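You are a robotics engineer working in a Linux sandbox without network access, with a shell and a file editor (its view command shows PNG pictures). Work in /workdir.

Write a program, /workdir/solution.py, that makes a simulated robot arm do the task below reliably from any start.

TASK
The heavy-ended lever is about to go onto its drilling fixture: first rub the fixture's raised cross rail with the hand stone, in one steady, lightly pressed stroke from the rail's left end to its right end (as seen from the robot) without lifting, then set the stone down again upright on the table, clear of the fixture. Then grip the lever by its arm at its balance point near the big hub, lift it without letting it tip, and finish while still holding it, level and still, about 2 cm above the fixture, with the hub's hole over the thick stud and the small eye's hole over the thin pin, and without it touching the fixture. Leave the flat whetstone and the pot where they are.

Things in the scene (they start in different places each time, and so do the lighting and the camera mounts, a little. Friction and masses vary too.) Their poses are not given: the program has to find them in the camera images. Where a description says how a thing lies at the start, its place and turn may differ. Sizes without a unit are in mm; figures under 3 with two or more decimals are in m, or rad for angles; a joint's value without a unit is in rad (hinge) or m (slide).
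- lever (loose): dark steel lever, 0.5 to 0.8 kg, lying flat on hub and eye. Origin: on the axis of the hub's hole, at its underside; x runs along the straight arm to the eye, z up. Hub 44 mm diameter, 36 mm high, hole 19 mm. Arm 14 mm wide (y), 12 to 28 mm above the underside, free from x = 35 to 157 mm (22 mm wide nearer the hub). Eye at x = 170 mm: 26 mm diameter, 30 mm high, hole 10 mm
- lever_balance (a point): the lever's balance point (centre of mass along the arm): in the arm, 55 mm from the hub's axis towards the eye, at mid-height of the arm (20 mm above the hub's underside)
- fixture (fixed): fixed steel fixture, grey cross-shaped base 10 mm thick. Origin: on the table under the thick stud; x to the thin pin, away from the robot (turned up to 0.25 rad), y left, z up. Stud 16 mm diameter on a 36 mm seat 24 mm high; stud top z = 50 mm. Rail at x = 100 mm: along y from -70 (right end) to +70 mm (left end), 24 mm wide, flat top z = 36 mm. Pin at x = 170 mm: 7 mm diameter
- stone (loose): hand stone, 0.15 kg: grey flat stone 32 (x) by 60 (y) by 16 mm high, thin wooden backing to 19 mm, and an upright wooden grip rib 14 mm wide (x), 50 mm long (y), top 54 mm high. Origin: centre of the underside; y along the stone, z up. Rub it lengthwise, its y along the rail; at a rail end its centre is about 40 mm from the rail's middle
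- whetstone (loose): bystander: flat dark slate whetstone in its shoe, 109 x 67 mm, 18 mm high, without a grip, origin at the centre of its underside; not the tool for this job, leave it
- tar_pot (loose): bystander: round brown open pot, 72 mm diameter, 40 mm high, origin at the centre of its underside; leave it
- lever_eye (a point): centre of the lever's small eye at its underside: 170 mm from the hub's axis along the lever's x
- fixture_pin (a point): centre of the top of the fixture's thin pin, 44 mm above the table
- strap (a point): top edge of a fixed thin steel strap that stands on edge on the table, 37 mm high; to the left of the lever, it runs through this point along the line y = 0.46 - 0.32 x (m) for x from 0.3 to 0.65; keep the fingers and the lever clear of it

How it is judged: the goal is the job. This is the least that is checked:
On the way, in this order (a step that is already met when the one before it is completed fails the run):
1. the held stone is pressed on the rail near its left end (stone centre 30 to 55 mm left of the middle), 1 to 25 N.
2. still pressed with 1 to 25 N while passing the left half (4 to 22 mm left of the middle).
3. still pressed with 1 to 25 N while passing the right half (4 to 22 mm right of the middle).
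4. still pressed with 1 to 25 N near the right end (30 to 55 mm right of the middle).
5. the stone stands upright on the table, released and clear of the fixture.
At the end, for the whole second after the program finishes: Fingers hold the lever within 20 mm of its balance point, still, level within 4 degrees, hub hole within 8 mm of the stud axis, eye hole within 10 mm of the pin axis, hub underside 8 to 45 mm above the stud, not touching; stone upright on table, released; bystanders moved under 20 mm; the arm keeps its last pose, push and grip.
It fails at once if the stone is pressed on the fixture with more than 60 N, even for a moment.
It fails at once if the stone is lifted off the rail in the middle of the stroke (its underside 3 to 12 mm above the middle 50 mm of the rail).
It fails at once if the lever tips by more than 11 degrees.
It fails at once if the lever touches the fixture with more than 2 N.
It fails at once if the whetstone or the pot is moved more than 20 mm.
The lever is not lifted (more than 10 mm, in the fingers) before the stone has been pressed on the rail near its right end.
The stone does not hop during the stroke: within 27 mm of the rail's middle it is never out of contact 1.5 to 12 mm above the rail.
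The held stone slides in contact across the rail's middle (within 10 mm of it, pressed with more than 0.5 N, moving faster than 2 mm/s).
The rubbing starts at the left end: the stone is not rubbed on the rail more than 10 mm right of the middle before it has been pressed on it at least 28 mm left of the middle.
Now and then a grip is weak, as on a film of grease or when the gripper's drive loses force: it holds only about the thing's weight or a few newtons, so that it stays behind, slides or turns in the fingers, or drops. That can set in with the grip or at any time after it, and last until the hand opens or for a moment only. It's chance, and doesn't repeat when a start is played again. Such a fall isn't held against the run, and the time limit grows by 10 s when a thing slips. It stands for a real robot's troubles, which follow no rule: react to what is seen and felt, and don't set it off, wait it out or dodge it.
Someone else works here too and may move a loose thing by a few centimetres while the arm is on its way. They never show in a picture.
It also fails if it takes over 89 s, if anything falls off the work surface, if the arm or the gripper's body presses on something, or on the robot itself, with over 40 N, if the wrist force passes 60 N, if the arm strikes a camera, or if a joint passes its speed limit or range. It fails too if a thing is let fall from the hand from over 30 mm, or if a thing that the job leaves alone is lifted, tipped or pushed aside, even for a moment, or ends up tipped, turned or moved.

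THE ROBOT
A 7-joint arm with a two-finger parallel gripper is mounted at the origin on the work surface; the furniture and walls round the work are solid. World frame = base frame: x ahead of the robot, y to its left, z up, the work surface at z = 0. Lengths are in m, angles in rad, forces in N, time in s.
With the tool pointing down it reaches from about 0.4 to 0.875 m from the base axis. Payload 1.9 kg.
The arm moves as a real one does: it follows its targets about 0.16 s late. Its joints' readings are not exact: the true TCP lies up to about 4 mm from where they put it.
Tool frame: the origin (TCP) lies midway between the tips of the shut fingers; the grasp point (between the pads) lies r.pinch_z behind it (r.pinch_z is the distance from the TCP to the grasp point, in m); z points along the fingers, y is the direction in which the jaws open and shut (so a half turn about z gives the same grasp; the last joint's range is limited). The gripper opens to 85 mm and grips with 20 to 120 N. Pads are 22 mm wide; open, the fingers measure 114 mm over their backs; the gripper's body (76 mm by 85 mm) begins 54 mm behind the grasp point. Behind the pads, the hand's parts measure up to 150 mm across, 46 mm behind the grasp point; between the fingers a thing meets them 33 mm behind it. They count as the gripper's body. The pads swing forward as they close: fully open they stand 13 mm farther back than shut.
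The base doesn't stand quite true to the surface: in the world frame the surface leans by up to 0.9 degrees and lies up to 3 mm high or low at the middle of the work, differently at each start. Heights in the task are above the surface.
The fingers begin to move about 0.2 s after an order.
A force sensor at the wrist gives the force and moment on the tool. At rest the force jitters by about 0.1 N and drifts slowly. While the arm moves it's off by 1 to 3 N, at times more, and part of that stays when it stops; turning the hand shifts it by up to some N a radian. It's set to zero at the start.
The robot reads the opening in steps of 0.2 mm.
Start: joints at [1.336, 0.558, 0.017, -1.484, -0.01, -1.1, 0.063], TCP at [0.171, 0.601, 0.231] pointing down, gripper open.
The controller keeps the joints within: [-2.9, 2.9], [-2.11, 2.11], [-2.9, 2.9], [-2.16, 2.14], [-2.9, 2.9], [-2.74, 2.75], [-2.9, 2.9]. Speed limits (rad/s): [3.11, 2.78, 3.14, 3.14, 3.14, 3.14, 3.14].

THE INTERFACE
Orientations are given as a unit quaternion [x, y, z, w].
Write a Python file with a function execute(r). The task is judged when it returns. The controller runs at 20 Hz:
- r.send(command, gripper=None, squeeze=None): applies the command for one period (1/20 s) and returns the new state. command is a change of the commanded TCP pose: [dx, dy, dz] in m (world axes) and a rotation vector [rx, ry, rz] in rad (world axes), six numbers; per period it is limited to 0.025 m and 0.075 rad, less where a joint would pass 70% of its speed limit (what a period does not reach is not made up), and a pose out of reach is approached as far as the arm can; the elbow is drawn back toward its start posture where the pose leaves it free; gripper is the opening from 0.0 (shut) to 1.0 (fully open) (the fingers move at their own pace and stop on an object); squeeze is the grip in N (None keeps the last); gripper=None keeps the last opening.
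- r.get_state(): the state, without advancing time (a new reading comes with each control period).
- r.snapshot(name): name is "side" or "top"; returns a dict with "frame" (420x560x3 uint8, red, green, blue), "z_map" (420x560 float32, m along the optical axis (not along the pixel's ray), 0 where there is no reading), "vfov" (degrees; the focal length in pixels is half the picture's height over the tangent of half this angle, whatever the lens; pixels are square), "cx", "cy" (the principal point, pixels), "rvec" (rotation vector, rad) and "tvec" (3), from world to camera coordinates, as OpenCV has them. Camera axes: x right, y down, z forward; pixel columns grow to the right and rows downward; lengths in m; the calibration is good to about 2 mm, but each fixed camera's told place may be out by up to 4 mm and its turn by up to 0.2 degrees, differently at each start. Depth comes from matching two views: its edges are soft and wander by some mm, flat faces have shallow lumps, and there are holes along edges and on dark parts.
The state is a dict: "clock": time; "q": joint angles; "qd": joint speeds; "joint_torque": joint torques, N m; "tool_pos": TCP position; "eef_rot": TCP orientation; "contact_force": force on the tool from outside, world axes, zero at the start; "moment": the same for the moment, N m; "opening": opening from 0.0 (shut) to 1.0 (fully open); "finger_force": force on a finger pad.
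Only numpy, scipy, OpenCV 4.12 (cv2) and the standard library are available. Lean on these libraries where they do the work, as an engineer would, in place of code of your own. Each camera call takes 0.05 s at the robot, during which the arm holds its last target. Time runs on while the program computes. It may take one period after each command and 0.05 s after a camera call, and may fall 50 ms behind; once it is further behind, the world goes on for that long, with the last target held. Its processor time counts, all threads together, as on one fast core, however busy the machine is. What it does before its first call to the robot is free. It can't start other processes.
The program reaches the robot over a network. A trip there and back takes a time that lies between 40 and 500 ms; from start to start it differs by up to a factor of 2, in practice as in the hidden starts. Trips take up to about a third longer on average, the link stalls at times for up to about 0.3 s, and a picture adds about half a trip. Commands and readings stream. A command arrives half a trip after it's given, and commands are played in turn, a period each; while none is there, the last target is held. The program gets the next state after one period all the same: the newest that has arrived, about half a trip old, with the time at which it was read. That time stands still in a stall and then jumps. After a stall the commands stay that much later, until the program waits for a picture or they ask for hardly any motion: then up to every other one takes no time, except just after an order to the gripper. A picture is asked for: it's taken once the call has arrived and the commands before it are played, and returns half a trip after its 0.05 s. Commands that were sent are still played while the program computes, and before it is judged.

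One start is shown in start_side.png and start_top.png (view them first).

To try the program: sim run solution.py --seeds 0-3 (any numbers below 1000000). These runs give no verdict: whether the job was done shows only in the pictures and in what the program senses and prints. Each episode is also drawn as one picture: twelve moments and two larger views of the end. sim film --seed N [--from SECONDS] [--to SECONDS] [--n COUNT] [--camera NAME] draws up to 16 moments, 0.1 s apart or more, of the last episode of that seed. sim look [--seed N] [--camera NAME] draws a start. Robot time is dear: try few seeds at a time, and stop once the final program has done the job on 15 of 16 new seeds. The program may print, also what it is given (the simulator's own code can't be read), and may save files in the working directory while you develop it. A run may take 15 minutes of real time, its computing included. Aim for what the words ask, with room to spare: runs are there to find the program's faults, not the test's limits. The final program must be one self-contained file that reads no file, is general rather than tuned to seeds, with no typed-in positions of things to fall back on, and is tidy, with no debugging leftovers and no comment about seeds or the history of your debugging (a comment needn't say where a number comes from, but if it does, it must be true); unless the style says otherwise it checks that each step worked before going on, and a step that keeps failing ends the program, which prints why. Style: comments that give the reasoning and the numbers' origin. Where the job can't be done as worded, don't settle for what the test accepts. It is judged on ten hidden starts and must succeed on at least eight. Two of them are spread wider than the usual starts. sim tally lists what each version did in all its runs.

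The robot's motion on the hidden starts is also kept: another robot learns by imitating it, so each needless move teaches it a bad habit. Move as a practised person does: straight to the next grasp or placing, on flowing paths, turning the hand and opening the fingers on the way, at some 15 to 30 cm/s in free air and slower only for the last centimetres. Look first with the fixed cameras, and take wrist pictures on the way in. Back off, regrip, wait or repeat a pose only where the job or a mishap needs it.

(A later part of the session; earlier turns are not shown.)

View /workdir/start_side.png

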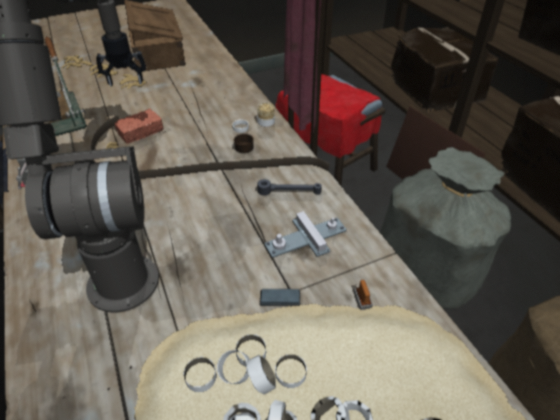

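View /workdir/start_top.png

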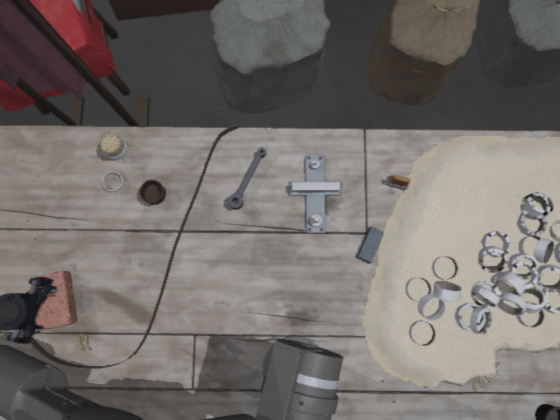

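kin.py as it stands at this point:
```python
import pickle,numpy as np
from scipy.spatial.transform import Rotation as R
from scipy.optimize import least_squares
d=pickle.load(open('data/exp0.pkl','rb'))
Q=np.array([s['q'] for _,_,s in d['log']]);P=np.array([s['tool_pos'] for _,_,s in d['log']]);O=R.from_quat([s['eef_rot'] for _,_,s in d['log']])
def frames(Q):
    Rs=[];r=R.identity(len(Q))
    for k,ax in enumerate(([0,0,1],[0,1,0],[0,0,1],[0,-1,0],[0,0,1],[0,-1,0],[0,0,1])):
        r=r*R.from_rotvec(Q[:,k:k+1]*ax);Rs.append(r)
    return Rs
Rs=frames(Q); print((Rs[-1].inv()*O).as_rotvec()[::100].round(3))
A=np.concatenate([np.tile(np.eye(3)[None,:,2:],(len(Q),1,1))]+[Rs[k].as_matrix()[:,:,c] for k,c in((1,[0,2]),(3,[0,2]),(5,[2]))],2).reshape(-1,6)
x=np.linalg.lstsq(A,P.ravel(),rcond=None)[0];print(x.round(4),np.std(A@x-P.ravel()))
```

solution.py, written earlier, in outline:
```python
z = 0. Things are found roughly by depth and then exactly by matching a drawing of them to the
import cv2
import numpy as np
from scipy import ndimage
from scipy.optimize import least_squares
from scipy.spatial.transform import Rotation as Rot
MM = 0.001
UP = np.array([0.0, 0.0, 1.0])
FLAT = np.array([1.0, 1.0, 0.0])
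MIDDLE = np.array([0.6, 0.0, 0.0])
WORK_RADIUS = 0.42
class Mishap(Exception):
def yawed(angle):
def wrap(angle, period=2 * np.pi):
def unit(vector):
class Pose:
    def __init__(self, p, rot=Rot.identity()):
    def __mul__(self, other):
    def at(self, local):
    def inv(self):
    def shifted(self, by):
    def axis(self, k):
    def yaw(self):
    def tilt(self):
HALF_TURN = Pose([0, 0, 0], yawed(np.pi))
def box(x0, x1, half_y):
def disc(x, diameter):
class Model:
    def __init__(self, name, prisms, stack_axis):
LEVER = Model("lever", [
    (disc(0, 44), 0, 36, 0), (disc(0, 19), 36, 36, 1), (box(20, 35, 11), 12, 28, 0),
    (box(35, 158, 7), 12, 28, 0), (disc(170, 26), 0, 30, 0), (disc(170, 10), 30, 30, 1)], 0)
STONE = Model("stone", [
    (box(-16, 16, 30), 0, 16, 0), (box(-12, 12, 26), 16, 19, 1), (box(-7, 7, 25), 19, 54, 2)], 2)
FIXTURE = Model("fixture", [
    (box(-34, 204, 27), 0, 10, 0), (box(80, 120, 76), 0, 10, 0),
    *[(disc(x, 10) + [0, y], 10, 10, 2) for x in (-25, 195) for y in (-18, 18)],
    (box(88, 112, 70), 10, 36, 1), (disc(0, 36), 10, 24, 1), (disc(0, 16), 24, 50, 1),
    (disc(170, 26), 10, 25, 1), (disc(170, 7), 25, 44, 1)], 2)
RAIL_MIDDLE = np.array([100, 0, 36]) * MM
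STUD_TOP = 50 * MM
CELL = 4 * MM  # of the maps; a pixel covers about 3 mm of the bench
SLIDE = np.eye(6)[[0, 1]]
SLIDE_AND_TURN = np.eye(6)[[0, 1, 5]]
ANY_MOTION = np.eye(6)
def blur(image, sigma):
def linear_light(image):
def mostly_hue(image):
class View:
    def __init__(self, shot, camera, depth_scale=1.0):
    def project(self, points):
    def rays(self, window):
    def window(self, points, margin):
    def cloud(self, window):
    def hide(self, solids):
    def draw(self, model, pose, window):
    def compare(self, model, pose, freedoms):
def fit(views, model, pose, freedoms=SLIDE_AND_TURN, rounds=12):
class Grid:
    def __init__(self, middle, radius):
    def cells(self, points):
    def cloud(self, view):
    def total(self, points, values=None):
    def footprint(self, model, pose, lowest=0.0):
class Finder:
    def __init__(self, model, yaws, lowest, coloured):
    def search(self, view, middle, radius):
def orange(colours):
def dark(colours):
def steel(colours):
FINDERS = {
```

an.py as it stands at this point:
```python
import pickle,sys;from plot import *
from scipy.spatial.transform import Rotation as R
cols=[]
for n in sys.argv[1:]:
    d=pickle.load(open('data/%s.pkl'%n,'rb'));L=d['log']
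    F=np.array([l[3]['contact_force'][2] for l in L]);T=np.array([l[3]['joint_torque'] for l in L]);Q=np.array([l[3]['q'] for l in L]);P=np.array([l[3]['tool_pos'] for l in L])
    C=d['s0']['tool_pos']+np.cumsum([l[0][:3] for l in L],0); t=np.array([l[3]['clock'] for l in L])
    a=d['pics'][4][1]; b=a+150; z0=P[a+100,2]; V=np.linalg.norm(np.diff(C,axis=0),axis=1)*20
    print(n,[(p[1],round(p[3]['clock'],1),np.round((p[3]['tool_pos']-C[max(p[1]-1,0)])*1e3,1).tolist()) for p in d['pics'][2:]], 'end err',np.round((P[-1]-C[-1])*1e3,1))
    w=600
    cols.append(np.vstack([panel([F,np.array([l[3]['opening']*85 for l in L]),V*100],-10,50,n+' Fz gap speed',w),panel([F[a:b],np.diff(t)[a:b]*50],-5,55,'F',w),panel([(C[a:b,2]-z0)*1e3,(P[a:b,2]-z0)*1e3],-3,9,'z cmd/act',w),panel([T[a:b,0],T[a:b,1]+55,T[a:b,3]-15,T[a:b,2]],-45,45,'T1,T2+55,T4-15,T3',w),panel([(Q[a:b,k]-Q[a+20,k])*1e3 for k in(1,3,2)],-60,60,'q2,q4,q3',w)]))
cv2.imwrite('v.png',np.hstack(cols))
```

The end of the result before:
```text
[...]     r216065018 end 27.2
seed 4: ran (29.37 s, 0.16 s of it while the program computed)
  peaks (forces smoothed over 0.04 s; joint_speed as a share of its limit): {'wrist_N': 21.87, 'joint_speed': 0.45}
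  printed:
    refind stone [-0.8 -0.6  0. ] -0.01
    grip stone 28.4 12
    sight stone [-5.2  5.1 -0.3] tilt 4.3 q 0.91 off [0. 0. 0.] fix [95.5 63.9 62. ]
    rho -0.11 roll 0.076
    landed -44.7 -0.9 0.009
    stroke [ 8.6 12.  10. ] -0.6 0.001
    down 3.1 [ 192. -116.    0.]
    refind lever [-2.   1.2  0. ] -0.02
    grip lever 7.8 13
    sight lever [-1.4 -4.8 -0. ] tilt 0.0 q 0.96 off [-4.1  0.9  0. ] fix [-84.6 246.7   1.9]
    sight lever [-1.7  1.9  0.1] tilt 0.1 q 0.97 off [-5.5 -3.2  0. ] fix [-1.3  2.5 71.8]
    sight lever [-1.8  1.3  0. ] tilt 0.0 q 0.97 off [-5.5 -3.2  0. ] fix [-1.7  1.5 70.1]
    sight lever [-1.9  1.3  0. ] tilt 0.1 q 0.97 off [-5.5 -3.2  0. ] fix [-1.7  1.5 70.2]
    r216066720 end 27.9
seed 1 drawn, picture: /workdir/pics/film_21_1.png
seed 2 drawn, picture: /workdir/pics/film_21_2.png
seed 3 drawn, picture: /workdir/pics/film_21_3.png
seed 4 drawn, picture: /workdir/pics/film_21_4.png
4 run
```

```bash
cd /workdir; cat > t5.py <<'E'
import pickle,numpy as np,solution as S
from solution import *
d=pickle.load(open('data/exp0.pkl','rb'))
class R0:
    k='first'
    def snapshot(s,n): return d['pics'][s.k][0][n]
    def get_state(s): return d['pics'][s.k][1]
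r=R0();E=Eyes(r);A=Arm(r,E.bench);G=None
for k in ('grip2','lift','final'):
    r.k=k;A.read(r.get_state())
    if G is None: z=A.tool.p[2]; G=Pose([.055,0,z],GRASPS[LEVER].rot).inv()
    for n in ('side','top'):
        v=E.look(n); v.hide(A.solids(v.camera.p,True))
        if n=='top': v.hidden|=v.depth<1.15
        ex=A.tool*G; p,q=fit([v],LEVER,ex,SLIDE); print(k,n,np.round(ex.inv().at(p.p)*1e3,1),round(q,2))
E
python3 t5.py; python3 an.py r216065220 r216066962 r216066720
```

View /workdir/v.png

```text
grip2 side [ 0.4 -2.1 -0. ] 0.97
grip2 top [ 0.5 -2.  -0. ] 0.93
lift side [ 1.  -1.2 -0. ] 0.93
lift top [-0.6 -0.4  0. ] 0.94
final side [-1.9 -0.9  0. ] 0.96
final top [0. 0. 0.] 0.0
Traceback (most recent call last):
  File "/workdir/an.py", line 8, in <module>
    a=d['pics'][4][1]; b=a+150; z0=P[a+100,2]; V=np.linalg.norm(np.diff(C,axis=0),axis=1)*20
                                   ~^^^^^^^^^
IndexError: index 528 is out of bounds for axis 0 with size 507
```

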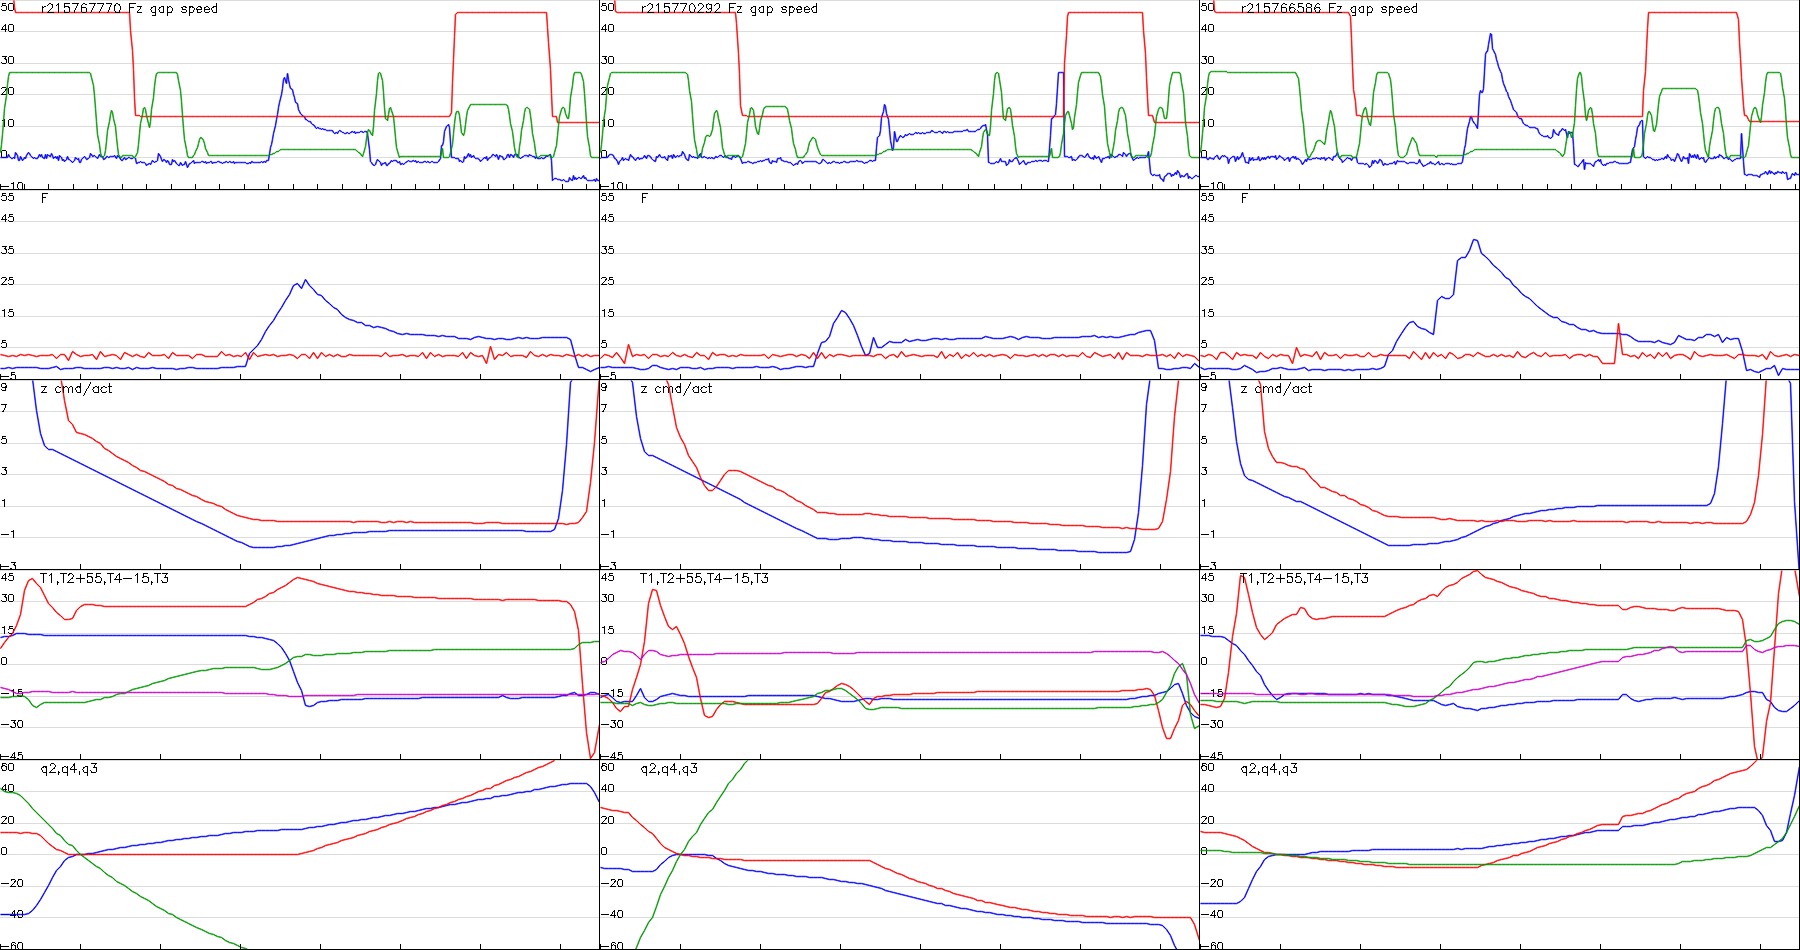

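```bash
cd /workdir; sed -i "s/d\['pics'\]\[4\]/d['pics'][3]/" an.py; python3 an.py r216065220 r216066962 r216066720; python3 - <<'E'
import pickle,numpy as np
for n in 'r216065220 r216066962 r216065018 r216066720'.split():
    d=pickle.load(open('data/%s.pkl'%n,'rb'));L=d['log'];p=d['pics'][5];i=p[1]
    S=[l[3] for l in L[i-5:i]]+[p[3]]+[l[3] for l in L[i:i+14]]
    print(n,' '.join('%.1f/%.0f/%.1f'%(s['tool_pos'][2]*1e3,s['contact_force'][2],s['opening']*85)+('*' if s is p[3] else '') for s in S))
    for t in (4.0,4.2):
        s=min(L,key=lambda l:abs(l[3]['clock']-t))[3]; print('  dist',np.linalg.norm(s['tool_pos']-L[d['pics'][2][1]+35][3]['tool_pos']).round(3),end='')
    print()
E
```

View /workdir/v.png

```text
r216065220 [(85, 5.2, [-1.7, 1.7, 1.7]), (163, 9.4, [1.6, 0.2, 2.2]), (428, 22.9, [4.8, -0.7, 3.5]), (457, 24.6, [-0.2, 0.3, 0.5]), (495, 26.8, [1.2, 0.9, 2.5]), (499, 27.4, [0.8, 0.2, 2.0]), (503, 27.8, [0.2, 0.2, 0.9])] end err [0.2 0.2 0.8]
r216066962 [(77, 4.8, [-1.1, 1.3, 1.9]), (155, 9.0, [2.1, -0.5, 3.1]), (395, 21.4, [0.1, -2.8, 4.3]), (424, 23.1, [-0.1, 0.4, 0.6]), (461, 25.3, [0.5, 0.7, 1.7]), (465, 25.7, [0.3, 0.3, 1.4]), (469, 26.2, [0.4, 0.3, 1.3])] end err [0.3 0.3 1.2]
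r216066720 [(84, 5.4, [-0.4, 1.7, 1.7]), (158, 9.4, [0.7, -0.3, 0.9]), (406, 22.2, [4.8, -0.7, 4.2]), (437, 24.1, [-0.0, 0.4, 0.8]), (480, 26.6, [0.6, 0.7, 2.4]), (484, 27.1, [0.2, 0.3, 0.9]), (488, 27.6, [0.3, 0.3, 0.9])] end err [0.3 0.3 0.9]
r216065220 10.4/0/44.6 9.5/0/34.0 9.3/0/29.0 9.3/0/20.2 9.7/9/13.1 12.0/-7/13.1* 12.2/-7/13.1 12.2/-7/13.1 12.3/-7/13.1 12.3/-7/11.3 12.3/-7/11.3 12.4/-7/11.3 12.9/-7/11.3 13.8/-8/11.3 16.0/-7/11.3 19.8/-8/11.3 23.4/-8/11.3 25.9/-8/11.3 33.9/-7/11.3 43.7/-8/11.3
  dist 0.267  dist 0.217
r216066962 7.3/-0/40.2 7.2/0/31.5 7.5/0/25.3 8.3/0/17.9 8.9/-5/13.1 10.6/-5/13.1* 10.8/-5/13.1 10.9/-5/13.1 10.9/-6/12.0 10.9/-6/11.3 10.8/-6/11.3 10.9/-6/11.3 11.3/-6/11.3 12.3/-6/11.3 14.3/-6/11.3 17.6/-7/11.3 22.3/-6/11.3 26.0/-6/11.3 36.0/-5/11.3 43.2/-5/11.3
  dist 0.196  dist 0.151
r216065018 6.0/-0/41.4 5.6/-1/34.0 5.3/-1/27.8 5.1/0/20.5 5.3/11/13.3 7.7/-6/13.3* 7.9/-6/13.3 8.0/-6/13.3 8.0/-6/13.3 8.0/-6/11.5 8.0/-6/11.5 7.9/-6/11.5 8.2/-6/11.5 9.0/-6/11.5 9.9/-6/11.5 12.2/-6/11.5 17.7/-7/11.5 24.1/-6/11.5 29.8/-6/11.5 34.8/-6/11.5
  dist 0.314  dist 0.263
r216066720 6.9/-0/34.0 7.0/-0/27.8 7.6/-0/19.1 8.1/-2/14.0 8.6/-7/13.3 10.4/-7/13.3* 10.5/-7/13.3 10.6/-7/13.3 10.5/-7/13.3 10.5/-7/12.0 10.5/-7/11.7 10.4/-7/11.7 10.5/-7/11.7 11.0/-8/11.7 11.9/-8/11.7 13.9/-8/11.7 17.1/-8/11.7 22.4/-8/11.7 23.3/-8/11.7 34.9/-7/11.7
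  dist 0.302  dist 0.242
```

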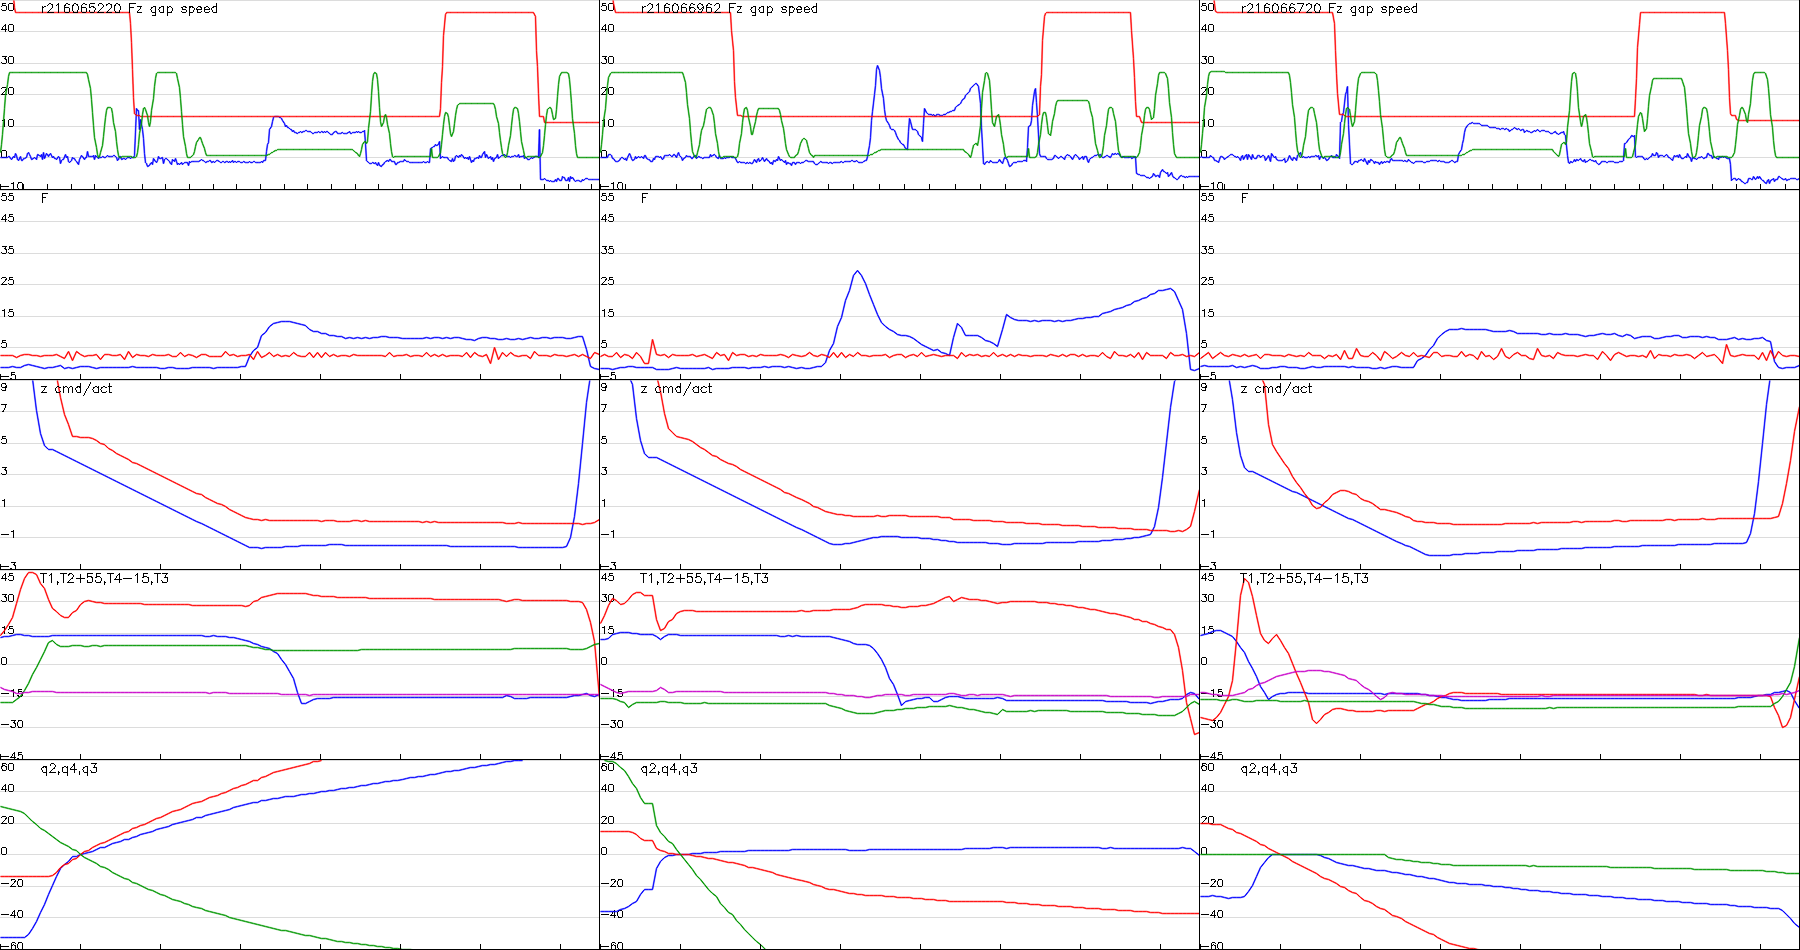

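```bash
cd /workdir; cat > kin.py <<'E'
import pickle,numpy as np,glob
from scipy.spatial.transform import Rotation as R
np.set_printoptions(linewidth=200,suppress=True,precision=4)
S=[l[3] for f in glob.glob('data/r*.pkl') for l in pickle.load(open(f,'rb'))['log'][::3]]
Q=np.array([s['q'] for s in S]);P=np.array([s['tool_pos'] for s in S]);O=R.from_quat([s['eef_rot'] for s in S])
def frames(Q):
    Rs=[];r=R.identity(len(Q))
    for k,ax in enumerate(([0,0,1],[0,1,0],[0,0,1],[0,-1,0],[0,0,1],[0,-1,0],[0,0,1])):
        r=r*R.from_rotvec(Q[:,k:k+1]*ax);Rs.append(r)
    return Rs
Rs=frames(Q); print((Rs[-1].inv()*O*R.from_rotvec([0,0,np.pi])).magnitude().max())
A=np.concatenate([np.tile(np.eye(3)[None,:,2:],(len(Q),1,1))]+[Rs[k].as_matrix()[:,:,c] for k,c in((0,[0,1]),(1,[0,2]),(2,[0,1]),(3,[0,2]),(4,[0,1]),(5,[0,2]),(6,[0,1]))],2); A=A.reshape(-1,A.shape[2])
x=np.linalg.lstsq(A,P.ravel(),rcond=None)[0];print(x,np.std(A@x-P.ravel()))
for n in 'r216065220 r216066962 r216065018 r216066720'.split():
    d=pickle.load(open('data/%s.pkl'%n,'rb'));L=d['log'];a=d['pics'][3][1]
    print(n)
    for i in (d['pics'][2][1],a-45,a,a+20,a+40,a+60,a+80,a+100,a+120): print(i,L[i][3]['q'].round(3))
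E
python3 kin.py
```

```text
1.5468993539583235e-05
[ 0.3014 -0.      0.09    0.      0.5098 -0.     -0.0698 -0.      0.3957 -0.     -0.054  -0.      0.3224  0.      0.    ] 3.667996438673257e-16
r216065220
85 [-0.352  0.818 -0.049 -1.356  0.041 -0.979 -1.405]
118 [-0.375  0.908 -0.008 -1.398  0.005 -0.848 -1.381]
163 [ 0.1    0.545  0.056 -1.968 -0.061 -0.598 -1.6  ]
183 [ 0.111  0.598  0.025 -1.954 -0.029 -0.57  -1.638]
203 [ 0.118  0.614 -0.    -1.93   0.001 -0.59  -1.677]
223 [ 0.119  0.629 -0.017 -1.911  0.022 -0.609 -1.707]
243 [ 0.112  0.638 -0.028 -1.894  0.035 -0.622 -1.741]
263 [ 0.072  0.645 -0.035 -1.877  0.041 -0.631 -1.791]
283 [ 0.03   0.654 -0.039 -1.858  0.043 -0.642 -1.837]
r216066962
77 [-0.109  0.747 -0.221 -1.56   0.217 -0.856 -0.338]
110 [-0.187  0.854 -0.109 -1.56   0.142 -0.737 -0.283]
155 [-0.111  0.609  0.197 -1.833 -0.125 -0.783 -1.222]
175 [-0.071  0.645  0.136 -1.847 -0.089 -0.714 -1.257]
195 [-0.038  0.647  0.079 -1.857 -0.046 -0.675 -1.304]
215 [-0.015  0.648  0.037 -1.871 -0.011 -0.635 -1.342]
235 [-0.015  0.648  0.011 -1.876  0.013 -0.623 -1.392]
255 [-0.056  0.649 -0.007 -1.878  0.03  -0.619 -1.453]
275 [-0.091  0.649 -0.019 -1.881  0.043 -0.613 -1.509]
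r216065018
89 [-0.502  0.824  0.076 -1.322 -0.057 -0.983 -2.414]
116 [-0.471  0.895  0.056 -1.414 -0.05  -0.82  -2.397]
161 [-0.024  0.64  -0.119 -1.811  0.114 -0.642 -1.814]
181 [-0.043  0.676 -0.097 -1.812  0.102 -0.614 -1.809]
201 [-0.064  0.683 -0.082 -1.8    0.088 -0.628 -1.806]
221 [-0.085  0.687 -0.068 -1.79   0.077 -0.641 -1.805]
241 [-0.135  0.691 -0.057 -1.777  0.065 -0.649 -1.836]
261 [-0.183  0.698 -0.047 -1.76   0.056 -0.659 -1.869]
281 [-0.224  0.705 -0.039 -1.743  0.049 -0.67  -1.897]
r216066720
84 [-0.377  0.756 -0.028 -1.482  0.017 -0.911 -1.801]
113 [-0.389  0.856 -0.011 -1.519  0.003 -0.775 -1.792]
158 [ 0.074  0.693 -0.028 -1.675  0.036 -0.86  -1.332]
178 [ 0.071  0.719 -0.028 -1.695  0.037 -0.799 -1.335]
198 [ 0.064  0.711 -0.028 -1.722  0.033 -0.756 -1.342]
218 [ 0.062  0.702 -0.034 -1.749  0.033 -0.713 -1.35 ]
238 [ 0.035  0.697 -0.035 -1.761  0.033 -0.699 -1.378]
258 [-0.005  0.693 -0.036 -1.771  0.033 -0.694 -1.418]
278 [-0.046  0.689 -0.037 -1.78   0.033 -0.688 -1.46 ]
```

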